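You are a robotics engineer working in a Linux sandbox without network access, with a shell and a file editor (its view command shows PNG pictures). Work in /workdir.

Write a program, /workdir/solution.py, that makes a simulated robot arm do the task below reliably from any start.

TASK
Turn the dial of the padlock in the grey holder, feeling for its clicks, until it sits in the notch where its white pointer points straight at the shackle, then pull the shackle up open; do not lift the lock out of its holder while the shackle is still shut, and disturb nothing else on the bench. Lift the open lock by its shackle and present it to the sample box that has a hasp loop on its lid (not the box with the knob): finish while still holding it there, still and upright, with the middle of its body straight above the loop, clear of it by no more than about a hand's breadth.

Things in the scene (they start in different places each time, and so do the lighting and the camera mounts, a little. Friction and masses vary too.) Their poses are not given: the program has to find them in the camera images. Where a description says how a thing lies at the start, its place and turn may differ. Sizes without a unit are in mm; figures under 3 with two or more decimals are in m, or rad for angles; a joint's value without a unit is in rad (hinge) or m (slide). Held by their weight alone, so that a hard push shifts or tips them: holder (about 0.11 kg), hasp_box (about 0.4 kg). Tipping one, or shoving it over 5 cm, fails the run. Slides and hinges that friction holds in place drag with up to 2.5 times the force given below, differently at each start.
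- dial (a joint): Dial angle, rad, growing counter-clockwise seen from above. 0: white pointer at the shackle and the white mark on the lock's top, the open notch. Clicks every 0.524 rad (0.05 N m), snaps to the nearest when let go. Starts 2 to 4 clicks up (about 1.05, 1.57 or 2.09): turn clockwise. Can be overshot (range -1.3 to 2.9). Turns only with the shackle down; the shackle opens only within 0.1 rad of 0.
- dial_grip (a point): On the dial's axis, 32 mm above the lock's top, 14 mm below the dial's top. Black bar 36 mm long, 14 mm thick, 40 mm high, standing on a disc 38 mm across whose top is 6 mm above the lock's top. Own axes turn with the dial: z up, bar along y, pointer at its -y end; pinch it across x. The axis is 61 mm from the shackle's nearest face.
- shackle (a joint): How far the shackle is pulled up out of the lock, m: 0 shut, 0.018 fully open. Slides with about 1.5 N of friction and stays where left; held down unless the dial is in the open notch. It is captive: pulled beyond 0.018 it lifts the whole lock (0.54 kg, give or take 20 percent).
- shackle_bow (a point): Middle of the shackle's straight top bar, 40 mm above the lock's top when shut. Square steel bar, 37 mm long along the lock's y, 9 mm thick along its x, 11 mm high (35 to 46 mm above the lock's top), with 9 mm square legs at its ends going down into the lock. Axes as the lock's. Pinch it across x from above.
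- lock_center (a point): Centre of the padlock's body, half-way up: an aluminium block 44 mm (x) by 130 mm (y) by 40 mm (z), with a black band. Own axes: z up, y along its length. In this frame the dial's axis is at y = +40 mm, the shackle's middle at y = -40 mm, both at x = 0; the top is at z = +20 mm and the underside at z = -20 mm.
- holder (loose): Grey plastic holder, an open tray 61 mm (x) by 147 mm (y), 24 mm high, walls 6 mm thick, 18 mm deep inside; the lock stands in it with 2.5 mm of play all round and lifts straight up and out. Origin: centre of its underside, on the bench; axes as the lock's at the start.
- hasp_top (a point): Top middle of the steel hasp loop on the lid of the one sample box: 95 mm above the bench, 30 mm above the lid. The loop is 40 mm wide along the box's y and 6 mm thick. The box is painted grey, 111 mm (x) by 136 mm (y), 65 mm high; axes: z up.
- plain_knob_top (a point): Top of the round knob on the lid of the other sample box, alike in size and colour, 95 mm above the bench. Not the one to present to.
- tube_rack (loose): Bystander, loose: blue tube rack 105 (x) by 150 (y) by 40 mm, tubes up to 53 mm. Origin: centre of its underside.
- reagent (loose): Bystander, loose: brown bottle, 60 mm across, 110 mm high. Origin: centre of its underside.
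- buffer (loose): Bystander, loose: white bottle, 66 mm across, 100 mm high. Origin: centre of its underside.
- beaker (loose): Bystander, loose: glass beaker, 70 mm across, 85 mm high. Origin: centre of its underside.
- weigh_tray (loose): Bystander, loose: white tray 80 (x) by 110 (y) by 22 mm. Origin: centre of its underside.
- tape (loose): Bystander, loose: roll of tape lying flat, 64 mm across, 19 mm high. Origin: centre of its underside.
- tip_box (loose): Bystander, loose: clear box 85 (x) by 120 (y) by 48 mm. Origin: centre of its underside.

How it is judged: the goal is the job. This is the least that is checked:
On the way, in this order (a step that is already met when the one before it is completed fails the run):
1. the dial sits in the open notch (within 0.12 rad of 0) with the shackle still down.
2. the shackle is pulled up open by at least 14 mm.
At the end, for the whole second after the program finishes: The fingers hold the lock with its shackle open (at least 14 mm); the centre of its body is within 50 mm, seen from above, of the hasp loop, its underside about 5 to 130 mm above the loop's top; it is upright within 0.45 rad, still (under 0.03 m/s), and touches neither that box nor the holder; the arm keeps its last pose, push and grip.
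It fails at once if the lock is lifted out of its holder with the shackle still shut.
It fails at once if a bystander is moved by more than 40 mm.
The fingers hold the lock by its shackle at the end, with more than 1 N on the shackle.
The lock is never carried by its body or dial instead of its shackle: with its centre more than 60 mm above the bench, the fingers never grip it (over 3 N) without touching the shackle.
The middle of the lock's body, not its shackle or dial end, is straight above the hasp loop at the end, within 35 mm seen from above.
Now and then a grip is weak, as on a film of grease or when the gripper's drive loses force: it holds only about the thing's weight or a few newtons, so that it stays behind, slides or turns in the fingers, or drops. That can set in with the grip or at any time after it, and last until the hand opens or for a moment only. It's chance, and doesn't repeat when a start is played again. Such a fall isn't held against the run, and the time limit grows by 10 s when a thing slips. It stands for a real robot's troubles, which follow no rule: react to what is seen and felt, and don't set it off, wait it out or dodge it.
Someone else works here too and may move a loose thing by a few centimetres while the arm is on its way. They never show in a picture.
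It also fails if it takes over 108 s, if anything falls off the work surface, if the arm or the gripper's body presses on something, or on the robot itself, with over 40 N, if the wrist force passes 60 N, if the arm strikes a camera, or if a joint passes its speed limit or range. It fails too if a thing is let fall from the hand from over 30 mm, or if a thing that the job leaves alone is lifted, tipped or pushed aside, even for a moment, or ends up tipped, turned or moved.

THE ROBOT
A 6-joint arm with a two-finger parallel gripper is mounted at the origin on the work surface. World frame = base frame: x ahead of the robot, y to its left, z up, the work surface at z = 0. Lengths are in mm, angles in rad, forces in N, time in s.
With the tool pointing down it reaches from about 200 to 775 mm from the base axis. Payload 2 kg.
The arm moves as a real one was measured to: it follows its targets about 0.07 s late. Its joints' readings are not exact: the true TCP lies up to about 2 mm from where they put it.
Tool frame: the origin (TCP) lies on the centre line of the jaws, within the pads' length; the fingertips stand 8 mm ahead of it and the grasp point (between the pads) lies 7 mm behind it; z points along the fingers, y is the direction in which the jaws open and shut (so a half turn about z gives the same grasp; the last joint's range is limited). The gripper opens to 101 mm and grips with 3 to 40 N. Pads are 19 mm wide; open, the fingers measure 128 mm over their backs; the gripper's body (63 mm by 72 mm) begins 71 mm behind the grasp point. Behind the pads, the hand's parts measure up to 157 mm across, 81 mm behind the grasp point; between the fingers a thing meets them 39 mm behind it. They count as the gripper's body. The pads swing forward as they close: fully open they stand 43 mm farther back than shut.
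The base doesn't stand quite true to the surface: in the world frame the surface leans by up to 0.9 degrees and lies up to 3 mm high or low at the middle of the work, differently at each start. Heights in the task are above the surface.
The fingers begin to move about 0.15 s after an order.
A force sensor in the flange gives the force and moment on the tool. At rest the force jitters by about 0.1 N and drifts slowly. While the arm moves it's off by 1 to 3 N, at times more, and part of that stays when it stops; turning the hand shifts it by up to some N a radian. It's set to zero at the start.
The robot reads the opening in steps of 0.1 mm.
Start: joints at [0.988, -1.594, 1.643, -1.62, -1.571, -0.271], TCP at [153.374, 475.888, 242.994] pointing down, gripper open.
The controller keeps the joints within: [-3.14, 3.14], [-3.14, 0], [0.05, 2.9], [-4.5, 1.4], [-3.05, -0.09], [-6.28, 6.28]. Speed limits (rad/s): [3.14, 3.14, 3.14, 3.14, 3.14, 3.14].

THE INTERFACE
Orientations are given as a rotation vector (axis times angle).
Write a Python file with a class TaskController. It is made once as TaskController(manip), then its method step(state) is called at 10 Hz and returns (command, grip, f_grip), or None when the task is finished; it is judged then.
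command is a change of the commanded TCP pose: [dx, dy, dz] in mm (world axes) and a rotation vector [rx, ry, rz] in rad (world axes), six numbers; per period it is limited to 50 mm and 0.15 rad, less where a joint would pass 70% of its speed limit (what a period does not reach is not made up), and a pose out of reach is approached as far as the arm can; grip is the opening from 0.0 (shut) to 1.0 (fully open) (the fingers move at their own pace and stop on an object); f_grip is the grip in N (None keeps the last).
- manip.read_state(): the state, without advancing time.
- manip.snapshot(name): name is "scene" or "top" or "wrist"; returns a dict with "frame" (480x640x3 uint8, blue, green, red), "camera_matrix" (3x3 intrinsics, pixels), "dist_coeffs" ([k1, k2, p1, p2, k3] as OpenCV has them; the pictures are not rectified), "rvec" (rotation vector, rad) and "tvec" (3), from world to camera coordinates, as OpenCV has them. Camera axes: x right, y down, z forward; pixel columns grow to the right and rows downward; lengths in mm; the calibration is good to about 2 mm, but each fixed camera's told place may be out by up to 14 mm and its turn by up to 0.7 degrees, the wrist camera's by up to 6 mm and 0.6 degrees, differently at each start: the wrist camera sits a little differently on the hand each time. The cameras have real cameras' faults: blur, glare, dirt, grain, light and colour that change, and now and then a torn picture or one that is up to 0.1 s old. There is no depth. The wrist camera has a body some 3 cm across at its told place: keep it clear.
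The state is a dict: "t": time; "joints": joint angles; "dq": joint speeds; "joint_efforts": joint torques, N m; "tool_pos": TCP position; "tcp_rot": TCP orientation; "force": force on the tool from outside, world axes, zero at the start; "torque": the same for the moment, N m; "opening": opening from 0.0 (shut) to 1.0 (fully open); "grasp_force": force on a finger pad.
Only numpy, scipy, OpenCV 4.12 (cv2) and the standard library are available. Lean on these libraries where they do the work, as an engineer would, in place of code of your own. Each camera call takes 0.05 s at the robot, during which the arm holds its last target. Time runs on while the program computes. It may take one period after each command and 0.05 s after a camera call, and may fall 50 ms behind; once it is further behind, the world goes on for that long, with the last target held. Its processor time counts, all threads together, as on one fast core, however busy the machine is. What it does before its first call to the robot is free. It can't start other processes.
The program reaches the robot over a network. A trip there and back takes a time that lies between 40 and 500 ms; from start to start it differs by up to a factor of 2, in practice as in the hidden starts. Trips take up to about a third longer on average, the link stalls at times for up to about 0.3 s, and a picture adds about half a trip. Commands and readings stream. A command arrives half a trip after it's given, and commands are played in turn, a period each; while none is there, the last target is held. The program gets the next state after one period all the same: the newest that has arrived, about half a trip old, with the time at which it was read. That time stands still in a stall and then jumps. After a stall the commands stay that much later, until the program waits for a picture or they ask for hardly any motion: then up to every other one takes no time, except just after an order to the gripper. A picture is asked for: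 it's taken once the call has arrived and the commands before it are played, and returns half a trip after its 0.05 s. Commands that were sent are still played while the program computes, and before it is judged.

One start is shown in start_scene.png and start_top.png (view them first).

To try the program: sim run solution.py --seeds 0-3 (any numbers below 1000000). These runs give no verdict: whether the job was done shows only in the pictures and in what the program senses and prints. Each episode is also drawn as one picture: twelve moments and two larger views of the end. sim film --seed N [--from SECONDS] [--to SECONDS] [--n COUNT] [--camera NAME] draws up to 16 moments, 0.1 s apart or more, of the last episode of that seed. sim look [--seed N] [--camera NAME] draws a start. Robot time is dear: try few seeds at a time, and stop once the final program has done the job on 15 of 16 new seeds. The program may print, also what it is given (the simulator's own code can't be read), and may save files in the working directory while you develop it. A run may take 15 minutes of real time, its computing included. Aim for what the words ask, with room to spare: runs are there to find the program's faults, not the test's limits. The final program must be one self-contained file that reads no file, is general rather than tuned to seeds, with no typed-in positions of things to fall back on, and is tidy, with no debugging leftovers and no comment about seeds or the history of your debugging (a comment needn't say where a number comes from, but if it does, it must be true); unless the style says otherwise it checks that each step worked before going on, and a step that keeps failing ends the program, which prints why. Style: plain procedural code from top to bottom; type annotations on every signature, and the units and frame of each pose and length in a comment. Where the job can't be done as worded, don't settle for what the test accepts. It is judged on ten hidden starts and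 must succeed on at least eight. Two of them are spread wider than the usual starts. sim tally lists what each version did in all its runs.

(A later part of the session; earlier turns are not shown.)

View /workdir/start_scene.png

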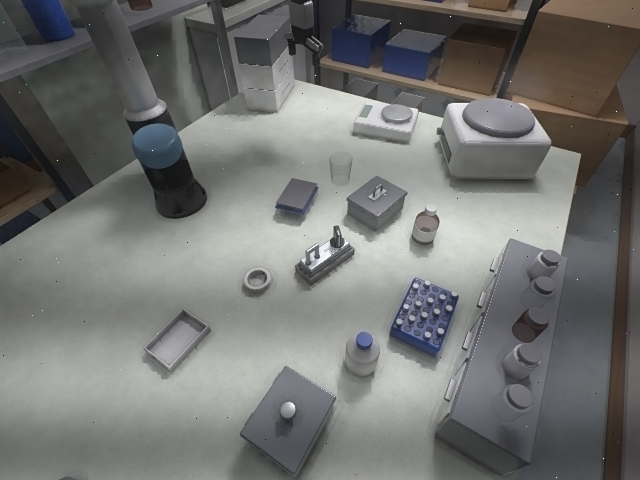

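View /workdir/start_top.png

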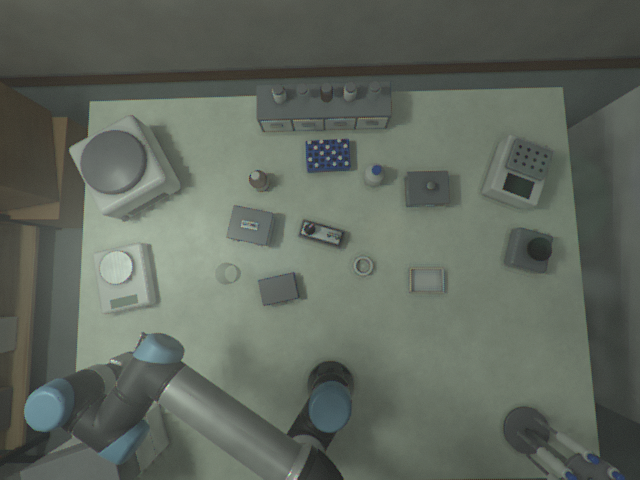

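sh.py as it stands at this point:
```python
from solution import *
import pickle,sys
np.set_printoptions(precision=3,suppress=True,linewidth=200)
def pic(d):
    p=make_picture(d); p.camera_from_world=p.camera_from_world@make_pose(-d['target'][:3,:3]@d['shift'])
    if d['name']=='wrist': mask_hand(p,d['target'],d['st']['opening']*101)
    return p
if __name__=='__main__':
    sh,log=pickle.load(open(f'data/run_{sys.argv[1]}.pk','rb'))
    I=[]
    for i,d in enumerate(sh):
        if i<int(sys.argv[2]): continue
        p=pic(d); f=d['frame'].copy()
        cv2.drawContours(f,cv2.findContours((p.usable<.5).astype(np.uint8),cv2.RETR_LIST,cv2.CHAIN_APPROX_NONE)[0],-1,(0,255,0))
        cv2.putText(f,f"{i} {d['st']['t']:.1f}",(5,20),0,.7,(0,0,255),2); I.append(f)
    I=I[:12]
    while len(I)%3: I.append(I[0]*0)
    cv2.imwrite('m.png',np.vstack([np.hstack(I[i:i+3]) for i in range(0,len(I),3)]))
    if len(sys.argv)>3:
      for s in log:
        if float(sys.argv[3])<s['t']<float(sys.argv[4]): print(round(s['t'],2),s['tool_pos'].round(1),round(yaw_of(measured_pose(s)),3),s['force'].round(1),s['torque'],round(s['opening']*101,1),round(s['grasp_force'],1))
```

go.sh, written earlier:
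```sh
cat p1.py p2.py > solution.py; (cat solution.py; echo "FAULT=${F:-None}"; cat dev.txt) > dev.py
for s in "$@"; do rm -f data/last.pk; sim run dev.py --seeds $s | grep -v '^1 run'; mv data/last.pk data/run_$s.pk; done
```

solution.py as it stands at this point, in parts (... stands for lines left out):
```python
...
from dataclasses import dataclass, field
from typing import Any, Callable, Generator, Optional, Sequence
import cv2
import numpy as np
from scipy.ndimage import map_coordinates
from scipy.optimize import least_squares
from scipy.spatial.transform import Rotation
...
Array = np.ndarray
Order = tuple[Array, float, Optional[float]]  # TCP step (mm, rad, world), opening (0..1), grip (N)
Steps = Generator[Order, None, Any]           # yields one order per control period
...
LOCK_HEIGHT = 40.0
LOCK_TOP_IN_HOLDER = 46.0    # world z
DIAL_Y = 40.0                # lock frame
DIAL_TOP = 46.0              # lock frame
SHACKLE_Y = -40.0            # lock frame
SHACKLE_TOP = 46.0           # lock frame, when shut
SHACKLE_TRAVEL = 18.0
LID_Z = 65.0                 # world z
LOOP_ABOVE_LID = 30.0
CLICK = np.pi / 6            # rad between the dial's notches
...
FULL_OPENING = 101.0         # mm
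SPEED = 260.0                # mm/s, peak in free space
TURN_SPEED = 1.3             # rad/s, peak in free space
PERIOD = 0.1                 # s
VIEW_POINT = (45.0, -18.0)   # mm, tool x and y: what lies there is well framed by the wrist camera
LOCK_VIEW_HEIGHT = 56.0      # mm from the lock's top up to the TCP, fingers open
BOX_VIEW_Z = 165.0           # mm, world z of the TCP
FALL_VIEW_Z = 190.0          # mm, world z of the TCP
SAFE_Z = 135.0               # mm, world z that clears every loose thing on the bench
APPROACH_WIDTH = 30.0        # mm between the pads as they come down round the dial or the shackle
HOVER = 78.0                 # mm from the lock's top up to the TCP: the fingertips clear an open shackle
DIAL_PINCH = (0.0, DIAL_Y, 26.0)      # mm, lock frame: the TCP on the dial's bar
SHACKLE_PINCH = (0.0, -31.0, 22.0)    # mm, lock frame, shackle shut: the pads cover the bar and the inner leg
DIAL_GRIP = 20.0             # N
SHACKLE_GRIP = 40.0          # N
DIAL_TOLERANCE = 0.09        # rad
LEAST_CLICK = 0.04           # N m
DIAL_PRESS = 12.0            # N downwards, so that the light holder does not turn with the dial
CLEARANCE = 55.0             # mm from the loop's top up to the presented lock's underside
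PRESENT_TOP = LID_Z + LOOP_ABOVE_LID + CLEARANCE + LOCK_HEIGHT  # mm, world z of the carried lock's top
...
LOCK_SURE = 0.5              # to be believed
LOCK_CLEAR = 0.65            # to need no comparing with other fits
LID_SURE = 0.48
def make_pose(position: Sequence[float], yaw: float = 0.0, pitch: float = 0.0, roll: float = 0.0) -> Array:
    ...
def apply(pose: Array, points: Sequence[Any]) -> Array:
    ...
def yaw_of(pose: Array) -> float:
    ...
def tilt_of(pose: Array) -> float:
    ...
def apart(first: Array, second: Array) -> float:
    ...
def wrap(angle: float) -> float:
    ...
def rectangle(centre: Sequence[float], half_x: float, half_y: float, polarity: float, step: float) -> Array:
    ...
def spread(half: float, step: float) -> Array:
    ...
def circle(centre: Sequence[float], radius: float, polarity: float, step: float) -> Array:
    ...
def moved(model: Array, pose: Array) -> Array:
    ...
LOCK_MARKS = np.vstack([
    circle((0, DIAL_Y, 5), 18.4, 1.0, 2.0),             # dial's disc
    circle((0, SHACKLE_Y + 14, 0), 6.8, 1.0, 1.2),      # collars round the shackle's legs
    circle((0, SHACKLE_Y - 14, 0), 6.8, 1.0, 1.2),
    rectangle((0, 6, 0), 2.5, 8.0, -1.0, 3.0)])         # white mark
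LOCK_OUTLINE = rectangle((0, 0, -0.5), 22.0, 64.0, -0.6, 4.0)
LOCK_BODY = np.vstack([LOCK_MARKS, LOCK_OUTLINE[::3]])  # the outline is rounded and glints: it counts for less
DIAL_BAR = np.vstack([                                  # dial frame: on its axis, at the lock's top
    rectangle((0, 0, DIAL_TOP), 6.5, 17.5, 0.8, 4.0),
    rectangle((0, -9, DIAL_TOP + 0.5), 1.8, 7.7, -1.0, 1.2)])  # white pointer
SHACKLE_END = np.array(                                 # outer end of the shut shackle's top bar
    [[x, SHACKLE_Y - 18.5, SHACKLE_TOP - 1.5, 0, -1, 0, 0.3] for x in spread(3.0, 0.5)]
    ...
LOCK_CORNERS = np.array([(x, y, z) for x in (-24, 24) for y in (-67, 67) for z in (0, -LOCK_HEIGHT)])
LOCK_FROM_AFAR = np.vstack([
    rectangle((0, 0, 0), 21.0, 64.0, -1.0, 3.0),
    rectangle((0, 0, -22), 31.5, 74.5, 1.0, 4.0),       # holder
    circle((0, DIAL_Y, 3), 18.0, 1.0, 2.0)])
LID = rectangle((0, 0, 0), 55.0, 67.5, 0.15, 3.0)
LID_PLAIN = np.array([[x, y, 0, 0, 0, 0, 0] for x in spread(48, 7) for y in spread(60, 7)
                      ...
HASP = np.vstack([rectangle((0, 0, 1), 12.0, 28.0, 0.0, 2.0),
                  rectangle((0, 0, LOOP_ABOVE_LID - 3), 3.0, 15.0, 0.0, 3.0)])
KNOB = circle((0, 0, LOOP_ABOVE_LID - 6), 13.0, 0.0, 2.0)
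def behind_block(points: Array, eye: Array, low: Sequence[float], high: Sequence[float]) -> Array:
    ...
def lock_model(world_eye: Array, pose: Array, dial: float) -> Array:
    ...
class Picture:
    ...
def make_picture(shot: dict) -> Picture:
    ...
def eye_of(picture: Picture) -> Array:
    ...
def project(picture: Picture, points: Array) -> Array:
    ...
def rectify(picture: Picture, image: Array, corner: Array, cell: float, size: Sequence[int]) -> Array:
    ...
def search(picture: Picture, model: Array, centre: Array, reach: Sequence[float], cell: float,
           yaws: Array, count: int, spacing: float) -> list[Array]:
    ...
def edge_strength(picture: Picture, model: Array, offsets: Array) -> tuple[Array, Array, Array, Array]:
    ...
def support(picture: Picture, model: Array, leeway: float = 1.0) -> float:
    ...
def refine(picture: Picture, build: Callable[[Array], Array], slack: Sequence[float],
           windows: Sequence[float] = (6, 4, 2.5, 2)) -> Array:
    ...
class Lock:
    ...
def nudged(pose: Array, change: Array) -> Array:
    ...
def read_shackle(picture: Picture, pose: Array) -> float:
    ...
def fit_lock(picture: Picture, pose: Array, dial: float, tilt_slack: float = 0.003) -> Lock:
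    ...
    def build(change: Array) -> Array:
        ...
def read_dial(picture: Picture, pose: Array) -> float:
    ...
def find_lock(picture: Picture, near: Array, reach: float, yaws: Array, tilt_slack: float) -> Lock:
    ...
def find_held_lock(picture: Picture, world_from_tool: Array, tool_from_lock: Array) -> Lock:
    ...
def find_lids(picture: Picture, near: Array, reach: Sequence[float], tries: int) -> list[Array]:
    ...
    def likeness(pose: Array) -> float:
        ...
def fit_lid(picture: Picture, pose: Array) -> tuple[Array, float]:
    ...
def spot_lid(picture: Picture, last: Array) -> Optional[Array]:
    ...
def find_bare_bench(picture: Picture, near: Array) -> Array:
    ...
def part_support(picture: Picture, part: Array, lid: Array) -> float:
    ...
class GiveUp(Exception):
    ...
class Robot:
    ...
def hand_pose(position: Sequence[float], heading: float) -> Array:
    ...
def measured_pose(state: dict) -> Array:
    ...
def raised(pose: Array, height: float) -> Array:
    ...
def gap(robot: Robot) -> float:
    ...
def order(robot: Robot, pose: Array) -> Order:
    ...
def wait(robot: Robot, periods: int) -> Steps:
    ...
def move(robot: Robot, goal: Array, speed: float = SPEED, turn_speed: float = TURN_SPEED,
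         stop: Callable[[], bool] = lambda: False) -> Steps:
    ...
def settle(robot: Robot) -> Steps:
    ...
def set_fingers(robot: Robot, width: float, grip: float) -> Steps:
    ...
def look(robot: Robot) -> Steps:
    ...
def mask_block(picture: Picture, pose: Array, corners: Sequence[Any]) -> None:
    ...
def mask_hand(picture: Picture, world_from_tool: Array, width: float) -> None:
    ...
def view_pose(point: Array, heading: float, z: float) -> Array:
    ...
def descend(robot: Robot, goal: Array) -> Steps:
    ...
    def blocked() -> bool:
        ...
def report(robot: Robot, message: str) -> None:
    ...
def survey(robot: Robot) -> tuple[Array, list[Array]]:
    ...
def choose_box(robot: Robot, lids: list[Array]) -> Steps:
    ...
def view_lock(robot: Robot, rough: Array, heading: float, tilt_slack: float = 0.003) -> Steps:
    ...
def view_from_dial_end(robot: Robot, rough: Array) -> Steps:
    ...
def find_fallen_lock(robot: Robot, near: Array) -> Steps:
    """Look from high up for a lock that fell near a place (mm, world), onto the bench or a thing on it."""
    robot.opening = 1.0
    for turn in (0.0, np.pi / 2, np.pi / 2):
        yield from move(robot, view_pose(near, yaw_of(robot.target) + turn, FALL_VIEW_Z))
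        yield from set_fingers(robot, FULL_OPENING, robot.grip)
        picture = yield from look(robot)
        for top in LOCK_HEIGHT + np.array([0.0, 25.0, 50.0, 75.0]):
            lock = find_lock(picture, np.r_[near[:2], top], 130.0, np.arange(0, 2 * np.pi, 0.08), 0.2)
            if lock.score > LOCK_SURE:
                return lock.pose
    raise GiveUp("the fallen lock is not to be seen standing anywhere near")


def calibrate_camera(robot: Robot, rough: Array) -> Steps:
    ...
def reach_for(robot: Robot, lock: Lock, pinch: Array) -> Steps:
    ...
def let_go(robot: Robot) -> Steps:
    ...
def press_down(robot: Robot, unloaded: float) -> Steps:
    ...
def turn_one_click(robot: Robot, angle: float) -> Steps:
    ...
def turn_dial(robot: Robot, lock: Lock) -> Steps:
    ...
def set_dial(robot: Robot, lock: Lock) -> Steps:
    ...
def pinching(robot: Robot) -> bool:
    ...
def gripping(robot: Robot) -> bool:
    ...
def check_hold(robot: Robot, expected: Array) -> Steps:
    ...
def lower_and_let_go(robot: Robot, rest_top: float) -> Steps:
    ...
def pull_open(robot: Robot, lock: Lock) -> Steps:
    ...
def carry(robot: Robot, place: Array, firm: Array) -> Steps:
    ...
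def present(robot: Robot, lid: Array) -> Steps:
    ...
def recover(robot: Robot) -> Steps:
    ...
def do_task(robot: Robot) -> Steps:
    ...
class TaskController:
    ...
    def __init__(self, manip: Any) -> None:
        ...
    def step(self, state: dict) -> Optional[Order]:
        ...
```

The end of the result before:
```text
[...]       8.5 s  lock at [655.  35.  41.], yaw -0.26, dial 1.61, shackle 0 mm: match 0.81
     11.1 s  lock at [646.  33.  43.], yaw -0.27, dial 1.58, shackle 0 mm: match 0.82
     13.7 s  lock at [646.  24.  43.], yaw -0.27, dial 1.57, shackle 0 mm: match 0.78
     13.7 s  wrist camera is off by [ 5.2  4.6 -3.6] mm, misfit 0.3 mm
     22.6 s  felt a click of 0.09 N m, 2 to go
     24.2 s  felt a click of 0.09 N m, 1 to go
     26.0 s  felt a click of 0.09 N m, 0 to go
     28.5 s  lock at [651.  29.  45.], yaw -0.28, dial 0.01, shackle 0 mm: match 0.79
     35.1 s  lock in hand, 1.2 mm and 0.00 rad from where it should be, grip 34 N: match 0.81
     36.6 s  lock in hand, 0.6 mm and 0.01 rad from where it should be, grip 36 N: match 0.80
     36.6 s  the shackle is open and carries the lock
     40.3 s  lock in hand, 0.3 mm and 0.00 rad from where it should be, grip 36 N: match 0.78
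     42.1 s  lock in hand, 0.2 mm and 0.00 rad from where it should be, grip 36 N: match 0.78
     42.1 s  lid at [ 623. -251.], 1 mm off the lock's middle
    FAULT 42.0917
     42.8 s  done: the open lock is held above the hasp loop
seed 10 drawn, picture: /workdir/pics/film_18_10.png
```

```bash
cd /workdir; F="(7.2,99,0)" bash go.sh 10 | tail -n 16; python3 sh.py 8 9; cp m.png m8.png; python3 sh.py 10 10
```

View /workdir/m8.png

View /workdir/m.png

```text
     11.2 s  lock at [646.  33.  43.], yaw -0.27, dial 1.58, shackle 0 mm: match 0.82
     13.8 s  lock at [646.  24.  43.], yaw -0.27, dial 1.57, shackle 0 mm: match 0.78
     13.8 s  wrist camera is off by [ 5.2  4.6 -3.5] mm, misfit 0.3 mm
     22.9 s  felt a click of 0.10 N m, 2 to go
     24.4 s  felt a click of 0.08 N m, 1 to go
     26.0 s  felt a click of 0.11 N m, 0 to go
     28.5 s  lock at [651.  29.  45.], yaw -0.28, dial 0.01, shackle 0 mm: match 0.79
     35.0 s  lock in hand, 1.1 mm and 0.00 rad from where it should be, grip 34 N: match 0.81
     36.6 s  lock in hand, 0.5 mm and 0.00 rad from where it should be, grip 35 N: match 0.81
     36.6 s  the shackle is open and carries the lock
     40.3 s  lock in hand, 0.2 mm and 0.00 rad from where it should be, grip 35 N: match 0.78
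    FAULT 41.05
     41.8 s  the shackle is not between the fingers
     41.8 s  the lock has fallen
     51.1 s  giving up: the fallen lock is not to be seen standing anywhere near
seed 10 drawn, picture: /workdir/pics/film_19_10.png
```

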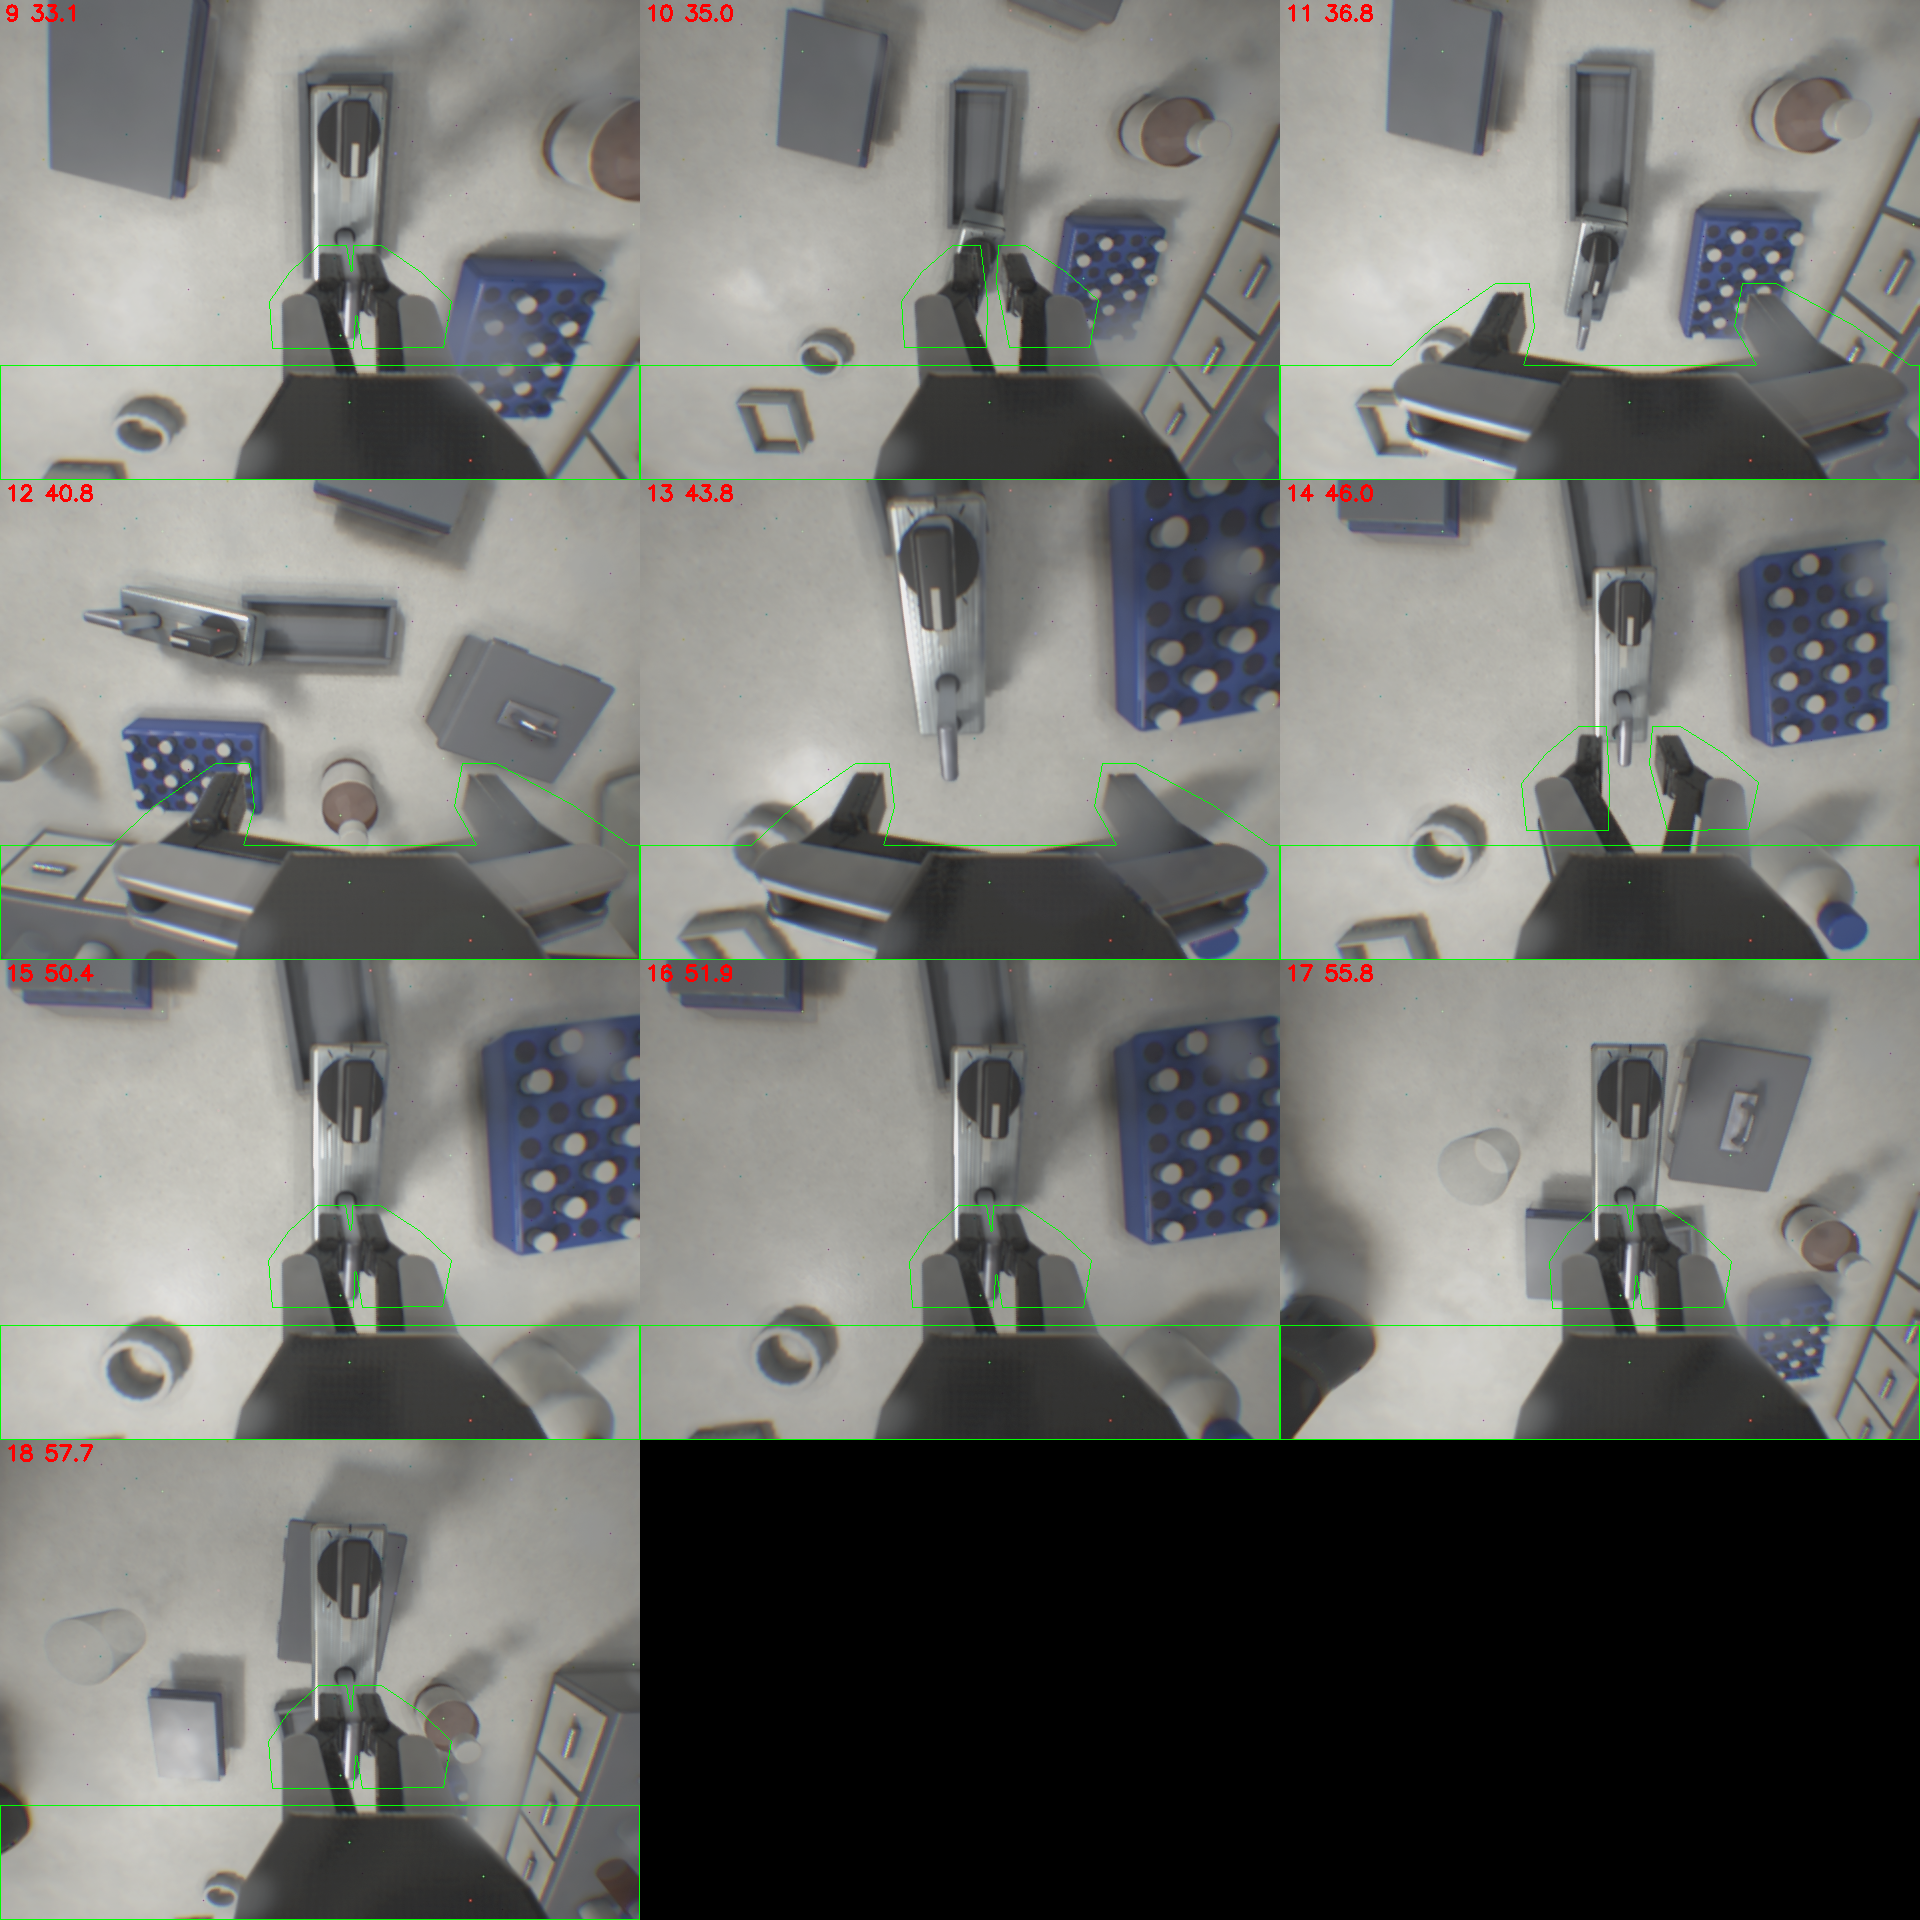

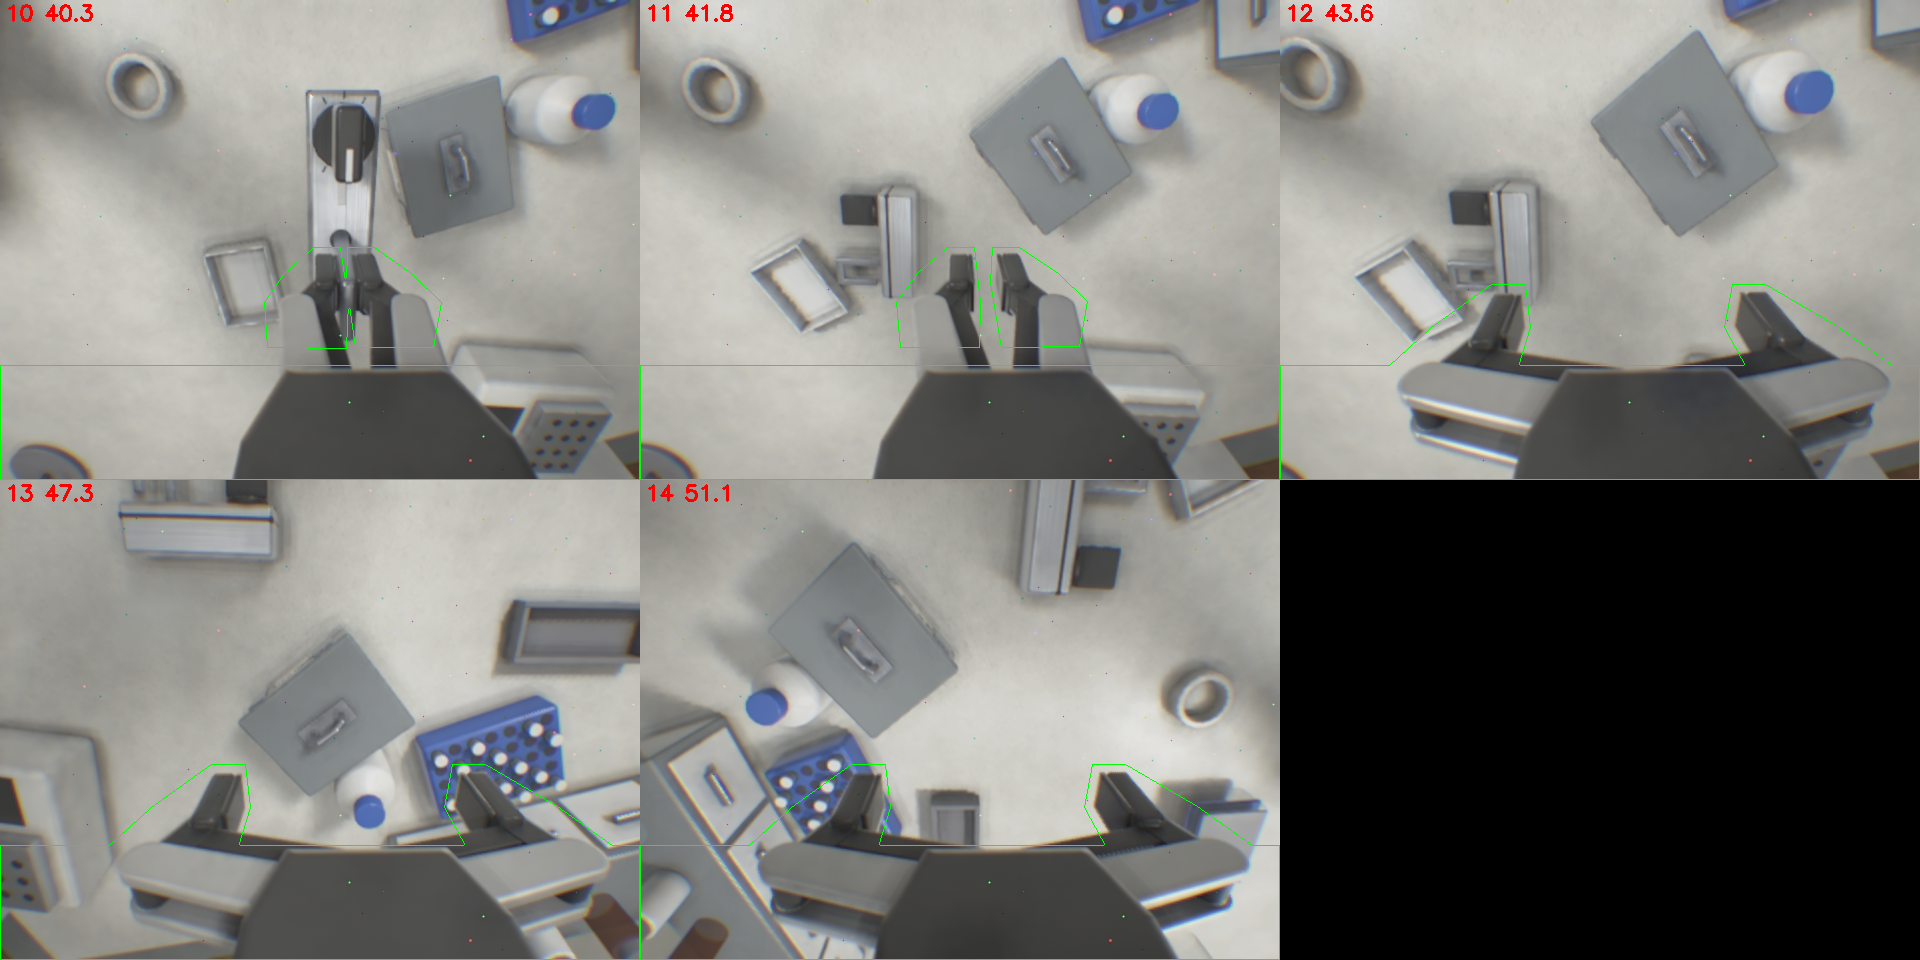

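```bash
cd /workdir; sed -i 's/np.r_\[near\[:2\], top\], 130.0/np.r_[near[:2], top], 170.0/' p2.py; cat p1.py p2.py > solution.py; awk 'length>120{print FILENAME": "FNR": "length}' solution.py; cat solution.py | sed -n '1,70p;365,800p'
```

```text
solution.py: 629: 128
solution.py: 847: 123
solution.py: 878: 129
"""Open the dial padlock and present it above the hasp loop of the sample box.

Units: mm, rad, N, N m, s.  Frames:
  world  the robot's base: x ahead, y left, z up, the bench at z = 0.
  tool   at the TCP: z along the fingers, y across the jaws, x towards the wrist camera.
  lock   at the middle of the lock's top face: z up, y from the shackle to the dial.
  box    at the middle of a sample box's lid: z up, y along its length.
A pose is a 4x4 matrix (translation in mm); a_from_b maps frame b into frame a.
A heading is the world angle of the tool's x axis while the tool points down.
"""
from dataclasses import dataclass, field
from typing import Any, Callable, Generator, Optional, Sequence

import cv2
import numpy as np
from scipy.ndimage import map_coordinates
from scipy.optimize import least_squares
from scipy.spatial.transform import Rotation

cv2.setNumThreads(1)

Array = np.ndarray
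Order = tuple[Array, float, Optional[float]]  # TCP step (mm, rad, world), opening (0..1), grip (N)
Steps = Generator[Order, None, Any]           # yields one order per control period

# The things, mm.
LOCK_HEIGHT = 40.0
LOCK_TOP_IN_HOLDER = 46.0    # world z
DIAL_Y = 40.0                # lock frame
DIAL_TOP = 46.0              # lock frame
SHACKLE_Y = -40.0            # lock frame
SHACKLE_TOP = 46.0           # lock frame, when shut
SHACKLE_TRAVEL = 18.0
LID_Z = 65.0                 # world z
LOOP_ABOVE_LID = 30.0
CLICK = np.pi / 6            # rad between the dial's notches

# The hand.
FULL_OPENING = 101.0         # mm
SPEED = 260.0                # mm/s, peak in free space
TURN_SPEED = 1.3             # rad/s, peak in free space
PERIOD = 0.1                 # s
VIEW_POINT = (45.0, -18.0)   # mm, tool x and y: what lies there is well framed by the wrist camera
LOCK_VIEW_HEIGHT = 56.0      # mm from the lock's top up to the TCP, fingers open
BOX_VIEW_Z = 165.0           # mm, world z of the TCP
FALL_VIEW_Z = 190.0          # mm, world z of the TCP
SAFE_Z = 135.0               # mm, world z that clears every loose thing on the bench
APPROACH_WIDTH = 30.0        # mm between the pads as they come down round the dial or the shackle
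HOVER = 78.0                 # mm from the lock's top up to the TCP: the fingertips clear an open shackle
DIAL_PINCH = (0.0, DIAL_Y, 26.0)      # mm, lock frame: the TCP on the dial's bar
SHACKLE_PINCH = (0.0, -31.0, 22.0)    # mm, lock frame, shackle shut: the pads cover the bar and the inner leg
DIAL_GRIP = 20.0             # N
SHACKLE_GRIP = 40.0          # N
DIAL_TOLERANCE = 0.09        # rad
LEAST_CLICK = 0.04           # N m
DIAL_PRESS = 12.0            # N downwards, so that the light holder does not turn with the dial
CLEARANCE = 55.0             # mm from the loop's top up to the presented lock's underside
PRESENT_TOP = LID_Z + LOOP_ABOVE_LID + CLEARANCE + LOCK_HEIGHT  # mm, world z of the carried lock's top

# Support (0..1) that a fit needs.
LOCK_SURE = 0.5              # to be believed
LOCK_CLEAR = 0.65            # to need no comparing with other fits
LID_SURE = 0.48


# ---------------------------------------------------------------- geometry

def make_pose(position: Sequence[float], yaw: float = 0.0, pitch: float = 0.0, roll: float = 0.0) -> Array:
    """Pose at position (mm), turned by yaw about z, then about its own y and its own x (rad)."""
    pose = np.eye(4)
        body = refine(picture, lambda change: moved(model, nudged(pose, change)), (10, 10, 10, 0.2), (6, 3))
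        rough = nudged(pose, body)
        sightings.append(fit_lock(picture, rough, read_dial(picture, rough), tilt_slack))
        if sightings[-1].score > LOCK_CLEAR:
            break
    return max(sightings, key=lambda lock: lock.score)


def find_held_lock(picture: Picture, world_from_tool: Array, tool_from_lock: Array) -> Lock:
    """Find the lock in the fingers; from tool_from_lock it may have slid down or swung about the pads."""
    best = fit_lock(picture, world_from_tool @ tool_from_lock, 0.0, 0.1)
    if best.score > LOCK_CLEAR:
        return best
    guesses = [world_from_tool @ make_pose((0, 0, slide - 7), 0.0, -swing) @ make_pose((0, 0, 7)) @ tool_from_lock
               for slide in np.arange(-12, 37, 6) for swing in np.arange(0, 0.65, 0.06)]
    guesses.sort(key=lambda pose: -support(picture, moved(lock_model(eye_of(picture), pose, 0.0), pose), 4.0))
    return max([best] + [fit_lock(picture, pose, 0.0, 0.1) for pose in guesses[:4]], key=lambda lock: lock.score)


def find_lids(picture: Picture, near: Array, reach: Sequence[float], tries: int) -> list[Array]:
    """World poses of likely box lids within reach (mm along x and y) of near (mm, world), best first."""
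    def likeness(pose: Array) -> float:
        plain = project(picture, apply(pose, LID_PLAIN[:, :3])).T[::-1]
        texture = np.mean(map_coordinates(steepness, plain, order=1))
        return support(picture, moved(LID, pose)) + 0.7 * support(picture, moved(HASP, pose)) - 10 * texture

    steepness = np.hypot(*picture.slope) * picture.usable
    poses = search(picture, np.vstack([LID, LID_PLAIN]), near, reach, 3.0, np.arange(0, np.pi, np.pi / 30), tries, 15.0)
    lids: list[Array] = []
    for pose in sorted(poses, key=likeness, reverse=True):
        if all(apart(pose, lid) > 90 for lid in lids):
            lids.append(pose)
    return lids


def fit_lid(picture: Picture, pose: Array) -> tuple[Array, float]:
    """Fit a lid to a picture from a nearby world pose; returns its world pose and its support."""
    pose = nudged(pose, refine(picture, lambda change: moved(LID, nudged(pose, change)), (10, 10, 4, 0.2)))
    return pose, support(picture, moved(LID, pose))


def spot_lid(picture: Picture, last: Array) -> Optional[Array]:
    """The world pose of the lid last seen at this world pose, or None if it does not show."""
    fits = [fit_lid(picture, guess) for guess in [last] + find_lids(picture, last[:3, 3], (70, 70), 3)]
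    best = max(fits, key=lambda fit: fit[1])
    pose, score = best if best[1] > fits[0][1] + 0.05 else fits[0]
    return make_pose((*pose[:2, 3], LID_Z), yaw_of(pose)) if score > LID_SURE else None


def find_bare_bench(picture: Picture, near: Array) -> Array:
    """A place (mm, world) on the bench, close to near, with room round it to stand the lock."""
    cell, half = 4.0, 100
    corner = np.r_[near[:2] - cell * half, 0.0]
    size = (2 * half + 1, 2 * half + 1)
    shade = cv2.GaussianBlur(rectify(picture, picture.shade, corner, cell, size), (0, 0), 1.0)
    bare = np.hypot(cv2.Sobel(shade, -1, 1, 0), cv2.Sobel(shade, -1, 0, 1)) / 8 < 0.01
    bare &= rectify(picture, picture.usable, corner, cell, size) > 0.99
    room = cell * cv2.distanceTransform(np.pad(bare, 1).astype(np.uint8), cv2.DIST_L2, 5)[1:-1, 1:-1]
    x, y = np.meshgrid(*(start + cell * np.arange(size[0]) for start in corner[:2]))
    merit = np.minimum(room, 100.0) - 0.05 * np.hypot(x - near[0], y - near[1])
    merit[np.abs(np.hypot(x, y) - 490) > 210] = -np.inf  # beyond the arm's easy reach
    best = np.argmax(merit)
    return np.array([x.flat[best], y.flat[best], 0.0])


def part_support(picture: Picture, part: Array, lid: Array) -> float:
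    """How well the picture shows a part (box frame) on the lid at this world pose (0..1)."""
    change = refine(picture, lambda change: moved(part, nudged(lid, change)), (1, 1, 1), (3, 2))
    return support(picture, moved(part, nudged(lid, change)))


# ---------------------------------------------------------------- moving and looking

class GiveUp(Exception):
    """A step kept failing; the message says which."""


@dataclass
class Robot:
    """What the program knows of the robot."""
    manip: Any
    state: dict
    target: Array                # commanded world_from_tool
    opening: float = 1.0         # commanded, 0..1
    grip: float = DIAL_GRIP      # commanded, N
    camera_shift: Array = field(default_factory=lambda: np.zeros(3))  # mm, tool frame: true minus told place
    held: Array = field(default_factory=lambda: np.eye(4))            # tool_from_lock, as last seen in the fingers


def hand_pose(position: Sequence[float], heading: float) -> Array:
    """world_from_tool with the TCP at position (mm, world), pointing down."""
    return make_pose(position, heading, 0.0, np.pi)


def measured_pose(state: dict) -> Array:
    """world_from_tool as the robot reads it."""
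    pose = make_pose(state["tool_pos"])
    pose[:3, :3] = Rotation.from_rotvec(state["tcp_rot"]).as_matrix()
    return pose


def raised(pose: Array, height: float) -> Array:
    """A world pose, height mm higher."""
    return make_pose((0, 0, height)) @ pose


def gap(robot: Robot) -> float:
    """Distance between the pads, mm."""
    return FULL_OPENING * robot.state["opening"]


def order(robot: Robot, pose: Array) -> Order:
    """The order that takes the commanded pose to this world pose in one period."""
    turn = Rotation.from_matrix(pose[:3, :3] @ robot.target[:3, :3].T).as_rotvec()
    step = np.r_[pose[:3, 3] - robot.target[:3, 3], turn]
    robot.target = pose
    return step, robot.opening, robot.grip


def wait(robot: Robot, periods: int) -> Steps:
    """Hold the commanded pose."""
    for _ in range(periods):
        yield order(robot, robot.target)


def move(robot: Robot, goal: Array, speed: float = SPEED, turn_speed: float = TURN_SPEED,
         stop: Callable[[], bool] = lambda: False) -> Steps:
    """Move smoothly in a straight line to a world pose; returns False if stop() cut it short."""
    start, end = (np.r_[pose[:3, 3], Rotation.from_matrix(pose[:3, :3] @ np.diag([1, -1, -1])).as_euler("ZYX")]
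                  for pose in (robot.target, goal))
    start[3] += 2 * np.pi * round((robot.state["joints"][0] - robot.state["joints"][5] - start[3]) / (2 * np.pi))
    turn = wrap(end[3] - start[3])
    if abs(turn) < 1.5 * CLICK or -2.8 < start[3] + turn < 4.6:
        end[3] = start[3] + turn
    else:  # go the long way round, to leave the last joint room for the dial
        end[3] = wrap(end[3] - 1.0) + 1.0
    cruise = max(np.linalg.norm((end - start)[:3]) / speed, np.linalg.norm((end - start)[3:]) / turn_speed) / PERIOD
    count = int(np.ceil(cruise)) + 3
    pace = np.minimum(np.minimum(np.arange(count) + 0.5, count - 0.5 - np.arange(count)), 3.0)
    for share in np.cumsum(pace) / pace.sum():
        if stop():
            return False
        now = start + share * (end - start)
        yield order(robot, make_pose(now[:3], now[3], now[4], now[5] + np.pi))
    return True


def settle(robot: Robot) -> Steps:
    """Wait until the readings show the arm at rest at the commanded pose (it yields a little to a load)."""
    for _ in range(20):
        yield from wait(robot, 1)
        error = np.linalg.inv(robot.target) @ measured_pose(robot.state)
        off, turned = np.linalg.norm(error[:3, 3]), Rotation.from_matrix(error[:3, :3]).magnitude()
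        if off < 4.0 and turned < 0.02 and np.abs(robot.state["dq"]).max() < 0.02:
            return
    robot.target = measured_pose(robot.state)  # the pose was out of reach


def set_fingers(robot: Robot, width: float, grip: float) -> Steps:
    """Move the fingers to width (mm) and wait until they are there or have stopped on something."""
    robot.opening, robot.grip = width / FULL_OPENING, grip
    gaps = []
    for _ in range(25):
        yield from wait(robot, 1)
        gaps.append(gap(robot))
        stopped = len(gaps) > 3 and np.ptp(gaps[-3:]) < 0.25 and gaps[-1] > width and robot.state["grasp_force"] > 1.0
        if abs(gaps[-1] - width) < 1.5 or stopped:
            return


def look(robot: Robot) -> Steps:
    """Take a wrist picture at rest; returns it with the camera's place corrected and the hand masked."""
    yield from settle(robot)
    picture = make_picture(robot.manip.snapshot("wrist"))
    picture.camera_from_world = picture.camera_from_world @ make_pose(-robot.target[:3, :3] @ robot.camera_shift)
    mask_hand(picture, robot.target, gap(robot))
    return picture


def mask_block(picture: Picture, pose: Array, corners: Sequence[Any]) -> None:
    """Mark as unusable the outline of corners (mm) given in the frame with this world pose."""
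    outline = cv2.convexHull(project(picture, apply(pose, corners)).round().astype(np.int32))
    cv2.fillConvexPoly(picture.usable, outline, 0.0)


def mask_hand(picture: Picture, world_from_tool: Array, width: float) -> None:
    """Mark the fingers, width mm apart, and the hand behind them as unusable."""
    tip = 8.0 - 43.0 * (width / FULL_OPENING) ** 2.5  # mm, tool z: the pads swing back as they open
    for side in (-1, 1):
        inner = side * (width / 2 - 2)
        mask_block(picture, world_from_tool,
                   [(x, inner + side * out, tip - back) for x in (-12, 12)
                    for out, back in ((0, -2), (16, -2), (30, 30), (36, 55), (0, 55))])
    picture.usable[365:] = 0.0


def view_pose(point: Array, heading: float, z: float) -> Array:
    """world_from_tool, at world height z (mm), from which the wrist camera frames point (mm, world)."""
    return hand_pose((point[0], point[1], z), heading) @ make_pose((-VIEW_POINT[0], -VIEW_POINT[1], 0))


def descend(robot: Robot, goal: Array) -> Steps:
    """Lower the hand to a world pose; if it meets something, back off and return False."""
    above, resting = robot.target, robot.state["force"][2]

    def blocked() -> bool:
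        return robot.state["force"][2] - resting > 9.0

    if (yield from move(robot, goal, 45.0, stop=blocked)):
        yield from settle(robot)
        if not blocked():
            return True
    report(robot, "the fingers met something on the way down")
    yield from move(robot, above)
    return False


def report(robot: Robot, message: str) -> None:
    """Print a line of progress."""
    print(f"{robot.state['t']:5.1f} s  {message}")


# ---------------------------------------------------------------- finding the things

def survey(robot: Robot) -> tuple[Array, list[Array]]:
    """Rough world poses of the lock and of the likely box lids, from the overhead camera."""
    centre, reach = np.array([500.0, 0.0, 0.0]), (280.0, 560.0)  # mm, world: the bench that the arm can reach
    tries = []
    for _ in range(3):
        picture = make_picture(robot.manip.snapshot("top"))
        lock = search(picture, LOCK_FROM_AFAR, centre + (0, 0, LOCK_TOP_IN_HOLDER), reach, 3.5,
                      np.arange(0, 2 * np.pi, np.pi / 24), 1, 0.0)[0]
        tries.append((support(picture, moved(LOCK_FROM_AFAR, lock)), lock, picture))
        if tries[-1][0] > LOCK_CLEAR:
            break
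    score, lock, picture = max(tries, key=lambda found: found[0])
    if score < 0.35:
        raise GiveUp("the overhead camera shows no lock")
    return lock, find_lids(picture, centre + (0, 0, LID_Z), reach, 16)


def choose_box(robot: Robot, lids: list[Array]) -> Steps:
    """Look closely at the likely lids until one shows the hasp; returns its world pose."""
    for rough in 2 * lids[:3]:
        bearing = np.arctan2(rough[1, 3], rough[0, 3])
        heading = bearing + np.clip(wrap(yaw_of(robot.target) - bearing), -1.3, 1.3)
        yield from move(robot, view_pose(rough[:3, 3], heading, BOX_VIEW_Z))
        picture = yield from look(robot)
        lid, score = fit_lid(picture, find_lids(picture, rough[:3, 3], (70, 70), 3)[0])
        hasp, knob = part_support(picture, HASP, lid), part_support(picture, KNOB, lid)
        report(robot, f"lid at {lid[:2, 3].round()}: match {score:.2f}, hasp {hasp:.2f}, knob {knob:.2f}")
        if score > LID_SURE and hasp > max(knob, 0.25):
            return lid
    raise GiveUp("no box shows a hasp loop")


def view_lock(robot: Robot, rough: Array, heading: float, tilt_slack: float = 0.003) -> Steps:
    """Look down on the lock, expected at the world pose rough, with the fingers open; returns a Lock."""
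    robot.opening = 1.0
    for attempt in range(3):
        yield from move(robot, view_pose(rough[:3, 3], heading, rough[2, 3] + LOCK_VIEW_HEIGHT + 30 * attempt))
        yield from set_fingers(robot, FULL_OPENING, robot.grip)
        picture = yield from look(robot)
        swing = np.pi if attempt else 0.5
        lock = find_lock(picture, rough[:3, 3], 60.0 + 30 * attempt, yaw_of(rough) + np.arange(-swing, swing, 0.07), tilt_slack)
        if abs(lock.dial) < DIAL_TOLERANCE:  # in any other notch the shackle is held down
            lock.shackle = read_shackle(picture, lock.pose)
        report(robot, f"lock at {lock.pose[:3, 3].round()}, yaw {yaw_of(lock.pose):.2f}, dial {lock.dial:.2f}, "
                      f"shackle {lock.shackle:.0f} mm: match {lock.score:.2f}")
        if lock.score > LOCK_SURE:
            return lock
    raise GiveUp("the wrist camera shows no upright lock")


def view_from_dial_end(robot: Robot, rough: Array) -> Steps:
    """Look down on the lock, expected at the world pose rough, with the hand turned as for the shackle."""
    standing = tilt_of(rough) < 0.05
    pose = make_pose(rough[:3, 3], yaw_of(rough)) if standing else rough
    return (yield from view_lock(robot, pose, yaw_of(rough) + np.pi / 2, 0.003 if standing else 0.2))


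def find_fallen_lock(robot: Robot, near: Array) -> Steps:
    """Look from high up for a lock that fell near a place (mm, world), onto the bench or a thing on it."""
    robot.opening = 1.0
    for turn in (0.0, np.pi / 2, np.pi / 2):
        yield from move(robot, view_pose(near, yaw_of(robot.target) + turn, FALL_VIEW_Z))
        yield from set_fingers(robot, FULL_OPENING, robot.grip)
        picture = yield from look(robot)
        for top in LOCK_HEIGHT + np.array([0.0, 25.0, 50.0, 75.0]):
            lock = find_lock(picture, np.r_[near[:2], top], 170.0, np.arange(0, 2 * np.pi, 0.08), 0.2)
            if lock.score > LOCK_SURE:
                return lock.pose
    raise GiveUp("the fallen lock is not to be seen standing anywhere near")


def calibrate_camera(robot: Robot, rough: Array) -> Steps:
    """See the lock from three sides, which tells the camera's true place on the hand; returns a Lock."""
    bearing = np.arctan2(rough[1, 3], rough[0, 3])
    views = []
    for turn in (-1, 0, 1, 0, -1, 0, 1):
        lock = yield from view_lock(robot, rough, bearing + turn * np.pi / 2)
        rough = make_pose((*lock.pose[:2, 3], LOCK_TOP_IN_HOLDER), yaw_of(lock.pose))
        views.append((turn, lock, robot.target))
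        if len({view[0] for view in views[-3:]}) < 3:
            continue
        # Seen place = true place - tool axes * camera shift.
        design = np.vstack([np.c_[np.eye(2), -tool[:2, :2]] for _, _, tool in views[-3:]])
        seen = np.array([apply(sighting.pose, (0, DIAL_Y / 2, 0)) for _, sighting, _ in views[-3:]])
        solution = np.linalg.lstsq(design, seen[:, :2].ravel(), rcond=None)[0]
        misfit = np.abs(design @ solution - seen[:, :2].ravel()).max()
        if misfit < 1.5:
            robot.camera_shift = np.r_[solution[2:], seen[:, 2].mean() - LOCK_TOP_IN_HOLDER]
            report(robot, f"wrist camera is off by {robot.camera_shift.round(1)} mm, misfit {misfit:.1f} mm")
            lock.pose = make_pose(robot.target[:3, :3] @ robot.camera_shift) @ lock.pose
            return lock
    raise GiveUp("the views of the lock keep disagreeing")


# ---------------------------------------------------------------- the dial

def reach_for(robot: Robot, lock: Lock, pinch: Array) -> Steps:
    """Put the parted fingers round pinch (lock_from_tool); returns whether they got there."""
    goal = lock.pose @ pinch
    hover = lock.pose @ raised(pinch, HOVER - pinch[2, 3])
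    yield from move(robot, hover)
    yield from set_fingers(robot, APPROACH_WIDTH, robot.grip)
    check = fit_lock((yield from look(robot)), lock.pose, lock.dial)
    if check.score < LOCK_SURE - 0.05 or apart(check.pose @ pinch, goal) > 4.0:
        report(robot, "the lock is no longer where it was seen")
        return False
    return (yield from descend(robot, goal))


def let_go(robot: Robot) -> Steps:
    """Open the fingers a little and draw them back clear of the lock."""
    yield from set_fingers(robot, APPROACH_WIDTH, robot.grip)
    yield from move(robot, robot.target @ make_pose((0, 0, -55)), 200.0)


def press_down(robot: Robot, unloaded: float) -> Steps:
    """Creep downwards until the hand presses with about DIAL_PRESS; returns False if the fingers slide instead.

    unloaded is the force (N, world z) that was read without contact.
    """
    for _ in range(20):
        missing = DIAL_PRESS - (robot.state["force"][2] - unloaded)
        if missing < 3.0:
            break
        yield order(robot, raised(robot.target, -0.012 * min(missing, DIAL_PRESS)))
    return missing < DIAL_PRESS / 2


def turn_one_click(robot: Robot, angle: float) -> Steps:
    """Turn the hand by angle (rad, counter-clockwise from above); returns the size (N m) of the click felt.

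    The dial resists as it leaves a notch and then pulls into the next one.
    """
    start, way, samples = yaw_of(robot.target), np.sign(angle), []
    for steps in (move(robot, robot.target @ make_pose((0, 0, 0), -angle), turn_speed=0.7), settle(robot)):
        for step in steps:
            yield step
            samples.append((way * wrap(yaw_of(measured_pose(robot.state)) - start), -way * robot.state["torque"][2]))
    turned, resisting = np.array(samples).T
    leaving = turned < abs(angle) / 2
    return resisting[leaving].max() - resisting[~leaving].min() if 0 < leaving.sum() < len(turned) else 0.0


def turn_dial(robot: Robot, lock: Lock) -> Steps:
    """Pinch the dial's bar and turn it notch by notch towards the open one, for as long as it clicks."""
    if not (yield from reach_for(robot, lock, hand_pose(DIAL_PINCH, lock.dial + np.pi / 2))):
        return
    unloaded = robot.state["force"][2]
    yield from set_fingers(robot, 0.0, DIAL_GRIP)
    if 10.0 < gap(robot) < 18.0:
        angle, first = lock.dial, round(lock.dial / CLICK)
        for left in reversed(range(max(abs(first), 1))):
            notch = left * CLICK * np.sign(first)
            if not (yield from press_down(robot, unloaded)):
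                report(robot, "the fingers slide on the dial's bar")
                break
            click = yield from turn_one_click(robot, notch - angle)
            angle = notch
            report(robot, f"felt a click of {click:.2f} N m, {left} to go")
            if click < LEAST_CLICK:
                break
    else:
        report(robot, f"the fingers closed to {gap(robot):.1f} mm, which is not the dial's bar")
    yield from let_go(robot)


def set_dial(robot: Robot, lock: Lock) -> Steps:
    """Turn the dial until its pointer is seen at the open notch; returns the last sighting of the lock."""
    for _ in range(4):
        if abs(lock.dial) < DIAL_TOLERANCE:
            break
        yield from turn_dial(robot, lock)
        lock = yield from view_from_dial_end(robot, lock.pose)
    if abs(lock.dial) >= DIAL_TOLERANCE:
        raise GiveUp("the dial does not come to the open notch")
    return lock


# ---------------------------------------------------------------- the shackle

def pinching(robot: Robot) -> bool:
    """Whether the fingers are as far apart as the shackle is thick."""
    return 5.0 < gap(robot) < 13.0


def gripping(robot: Robot) -> bool:
    """Whether the fingers pinch the shackle with the force asked for."""
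    return pinching(robot) and robot.state["grasp_force"] > SHACKLE_GRIP / 2


def check_hold(robot: Robot, expected: Array) -> Steps:
    """Look at the lock in the fingers and update robot.held.

    Returns whether it is gripped at expected (tool_from_lock), and the picture with the lock masked.
    """
    for _ in range(2):
        picture = yield from look(robot)
        if not pinching(robot):
            report(robot, "the shackle is not between the fingers")
            return False, picture
        lock = find_held_lock(picture, robot.target, expected)
        if lock.score > LOCK_SURE:
            robot.held = np.linalg.inv(robot.target) @ lock.pose
            break
    mask_block(picture, robot.target @ robot.held, LOCK_CORNERS)
    slip = np.linalg.inv(expected) @ robot.held
    shift, swing = np.linalg.norm(slip[:3, 3]), tilt_of(slip)
    report(robot, f"lock in hand, {shift:.1f} mm and {swing:.2f} rad from where it should be, "
                  f"grip {robot.state['grasp_force']:.0f} N: match {lock.score:.2f}")
    return lock.score > LOCK_SURE and gripping(robot) and shift < 7.0 and swing < 0.12, picture
```

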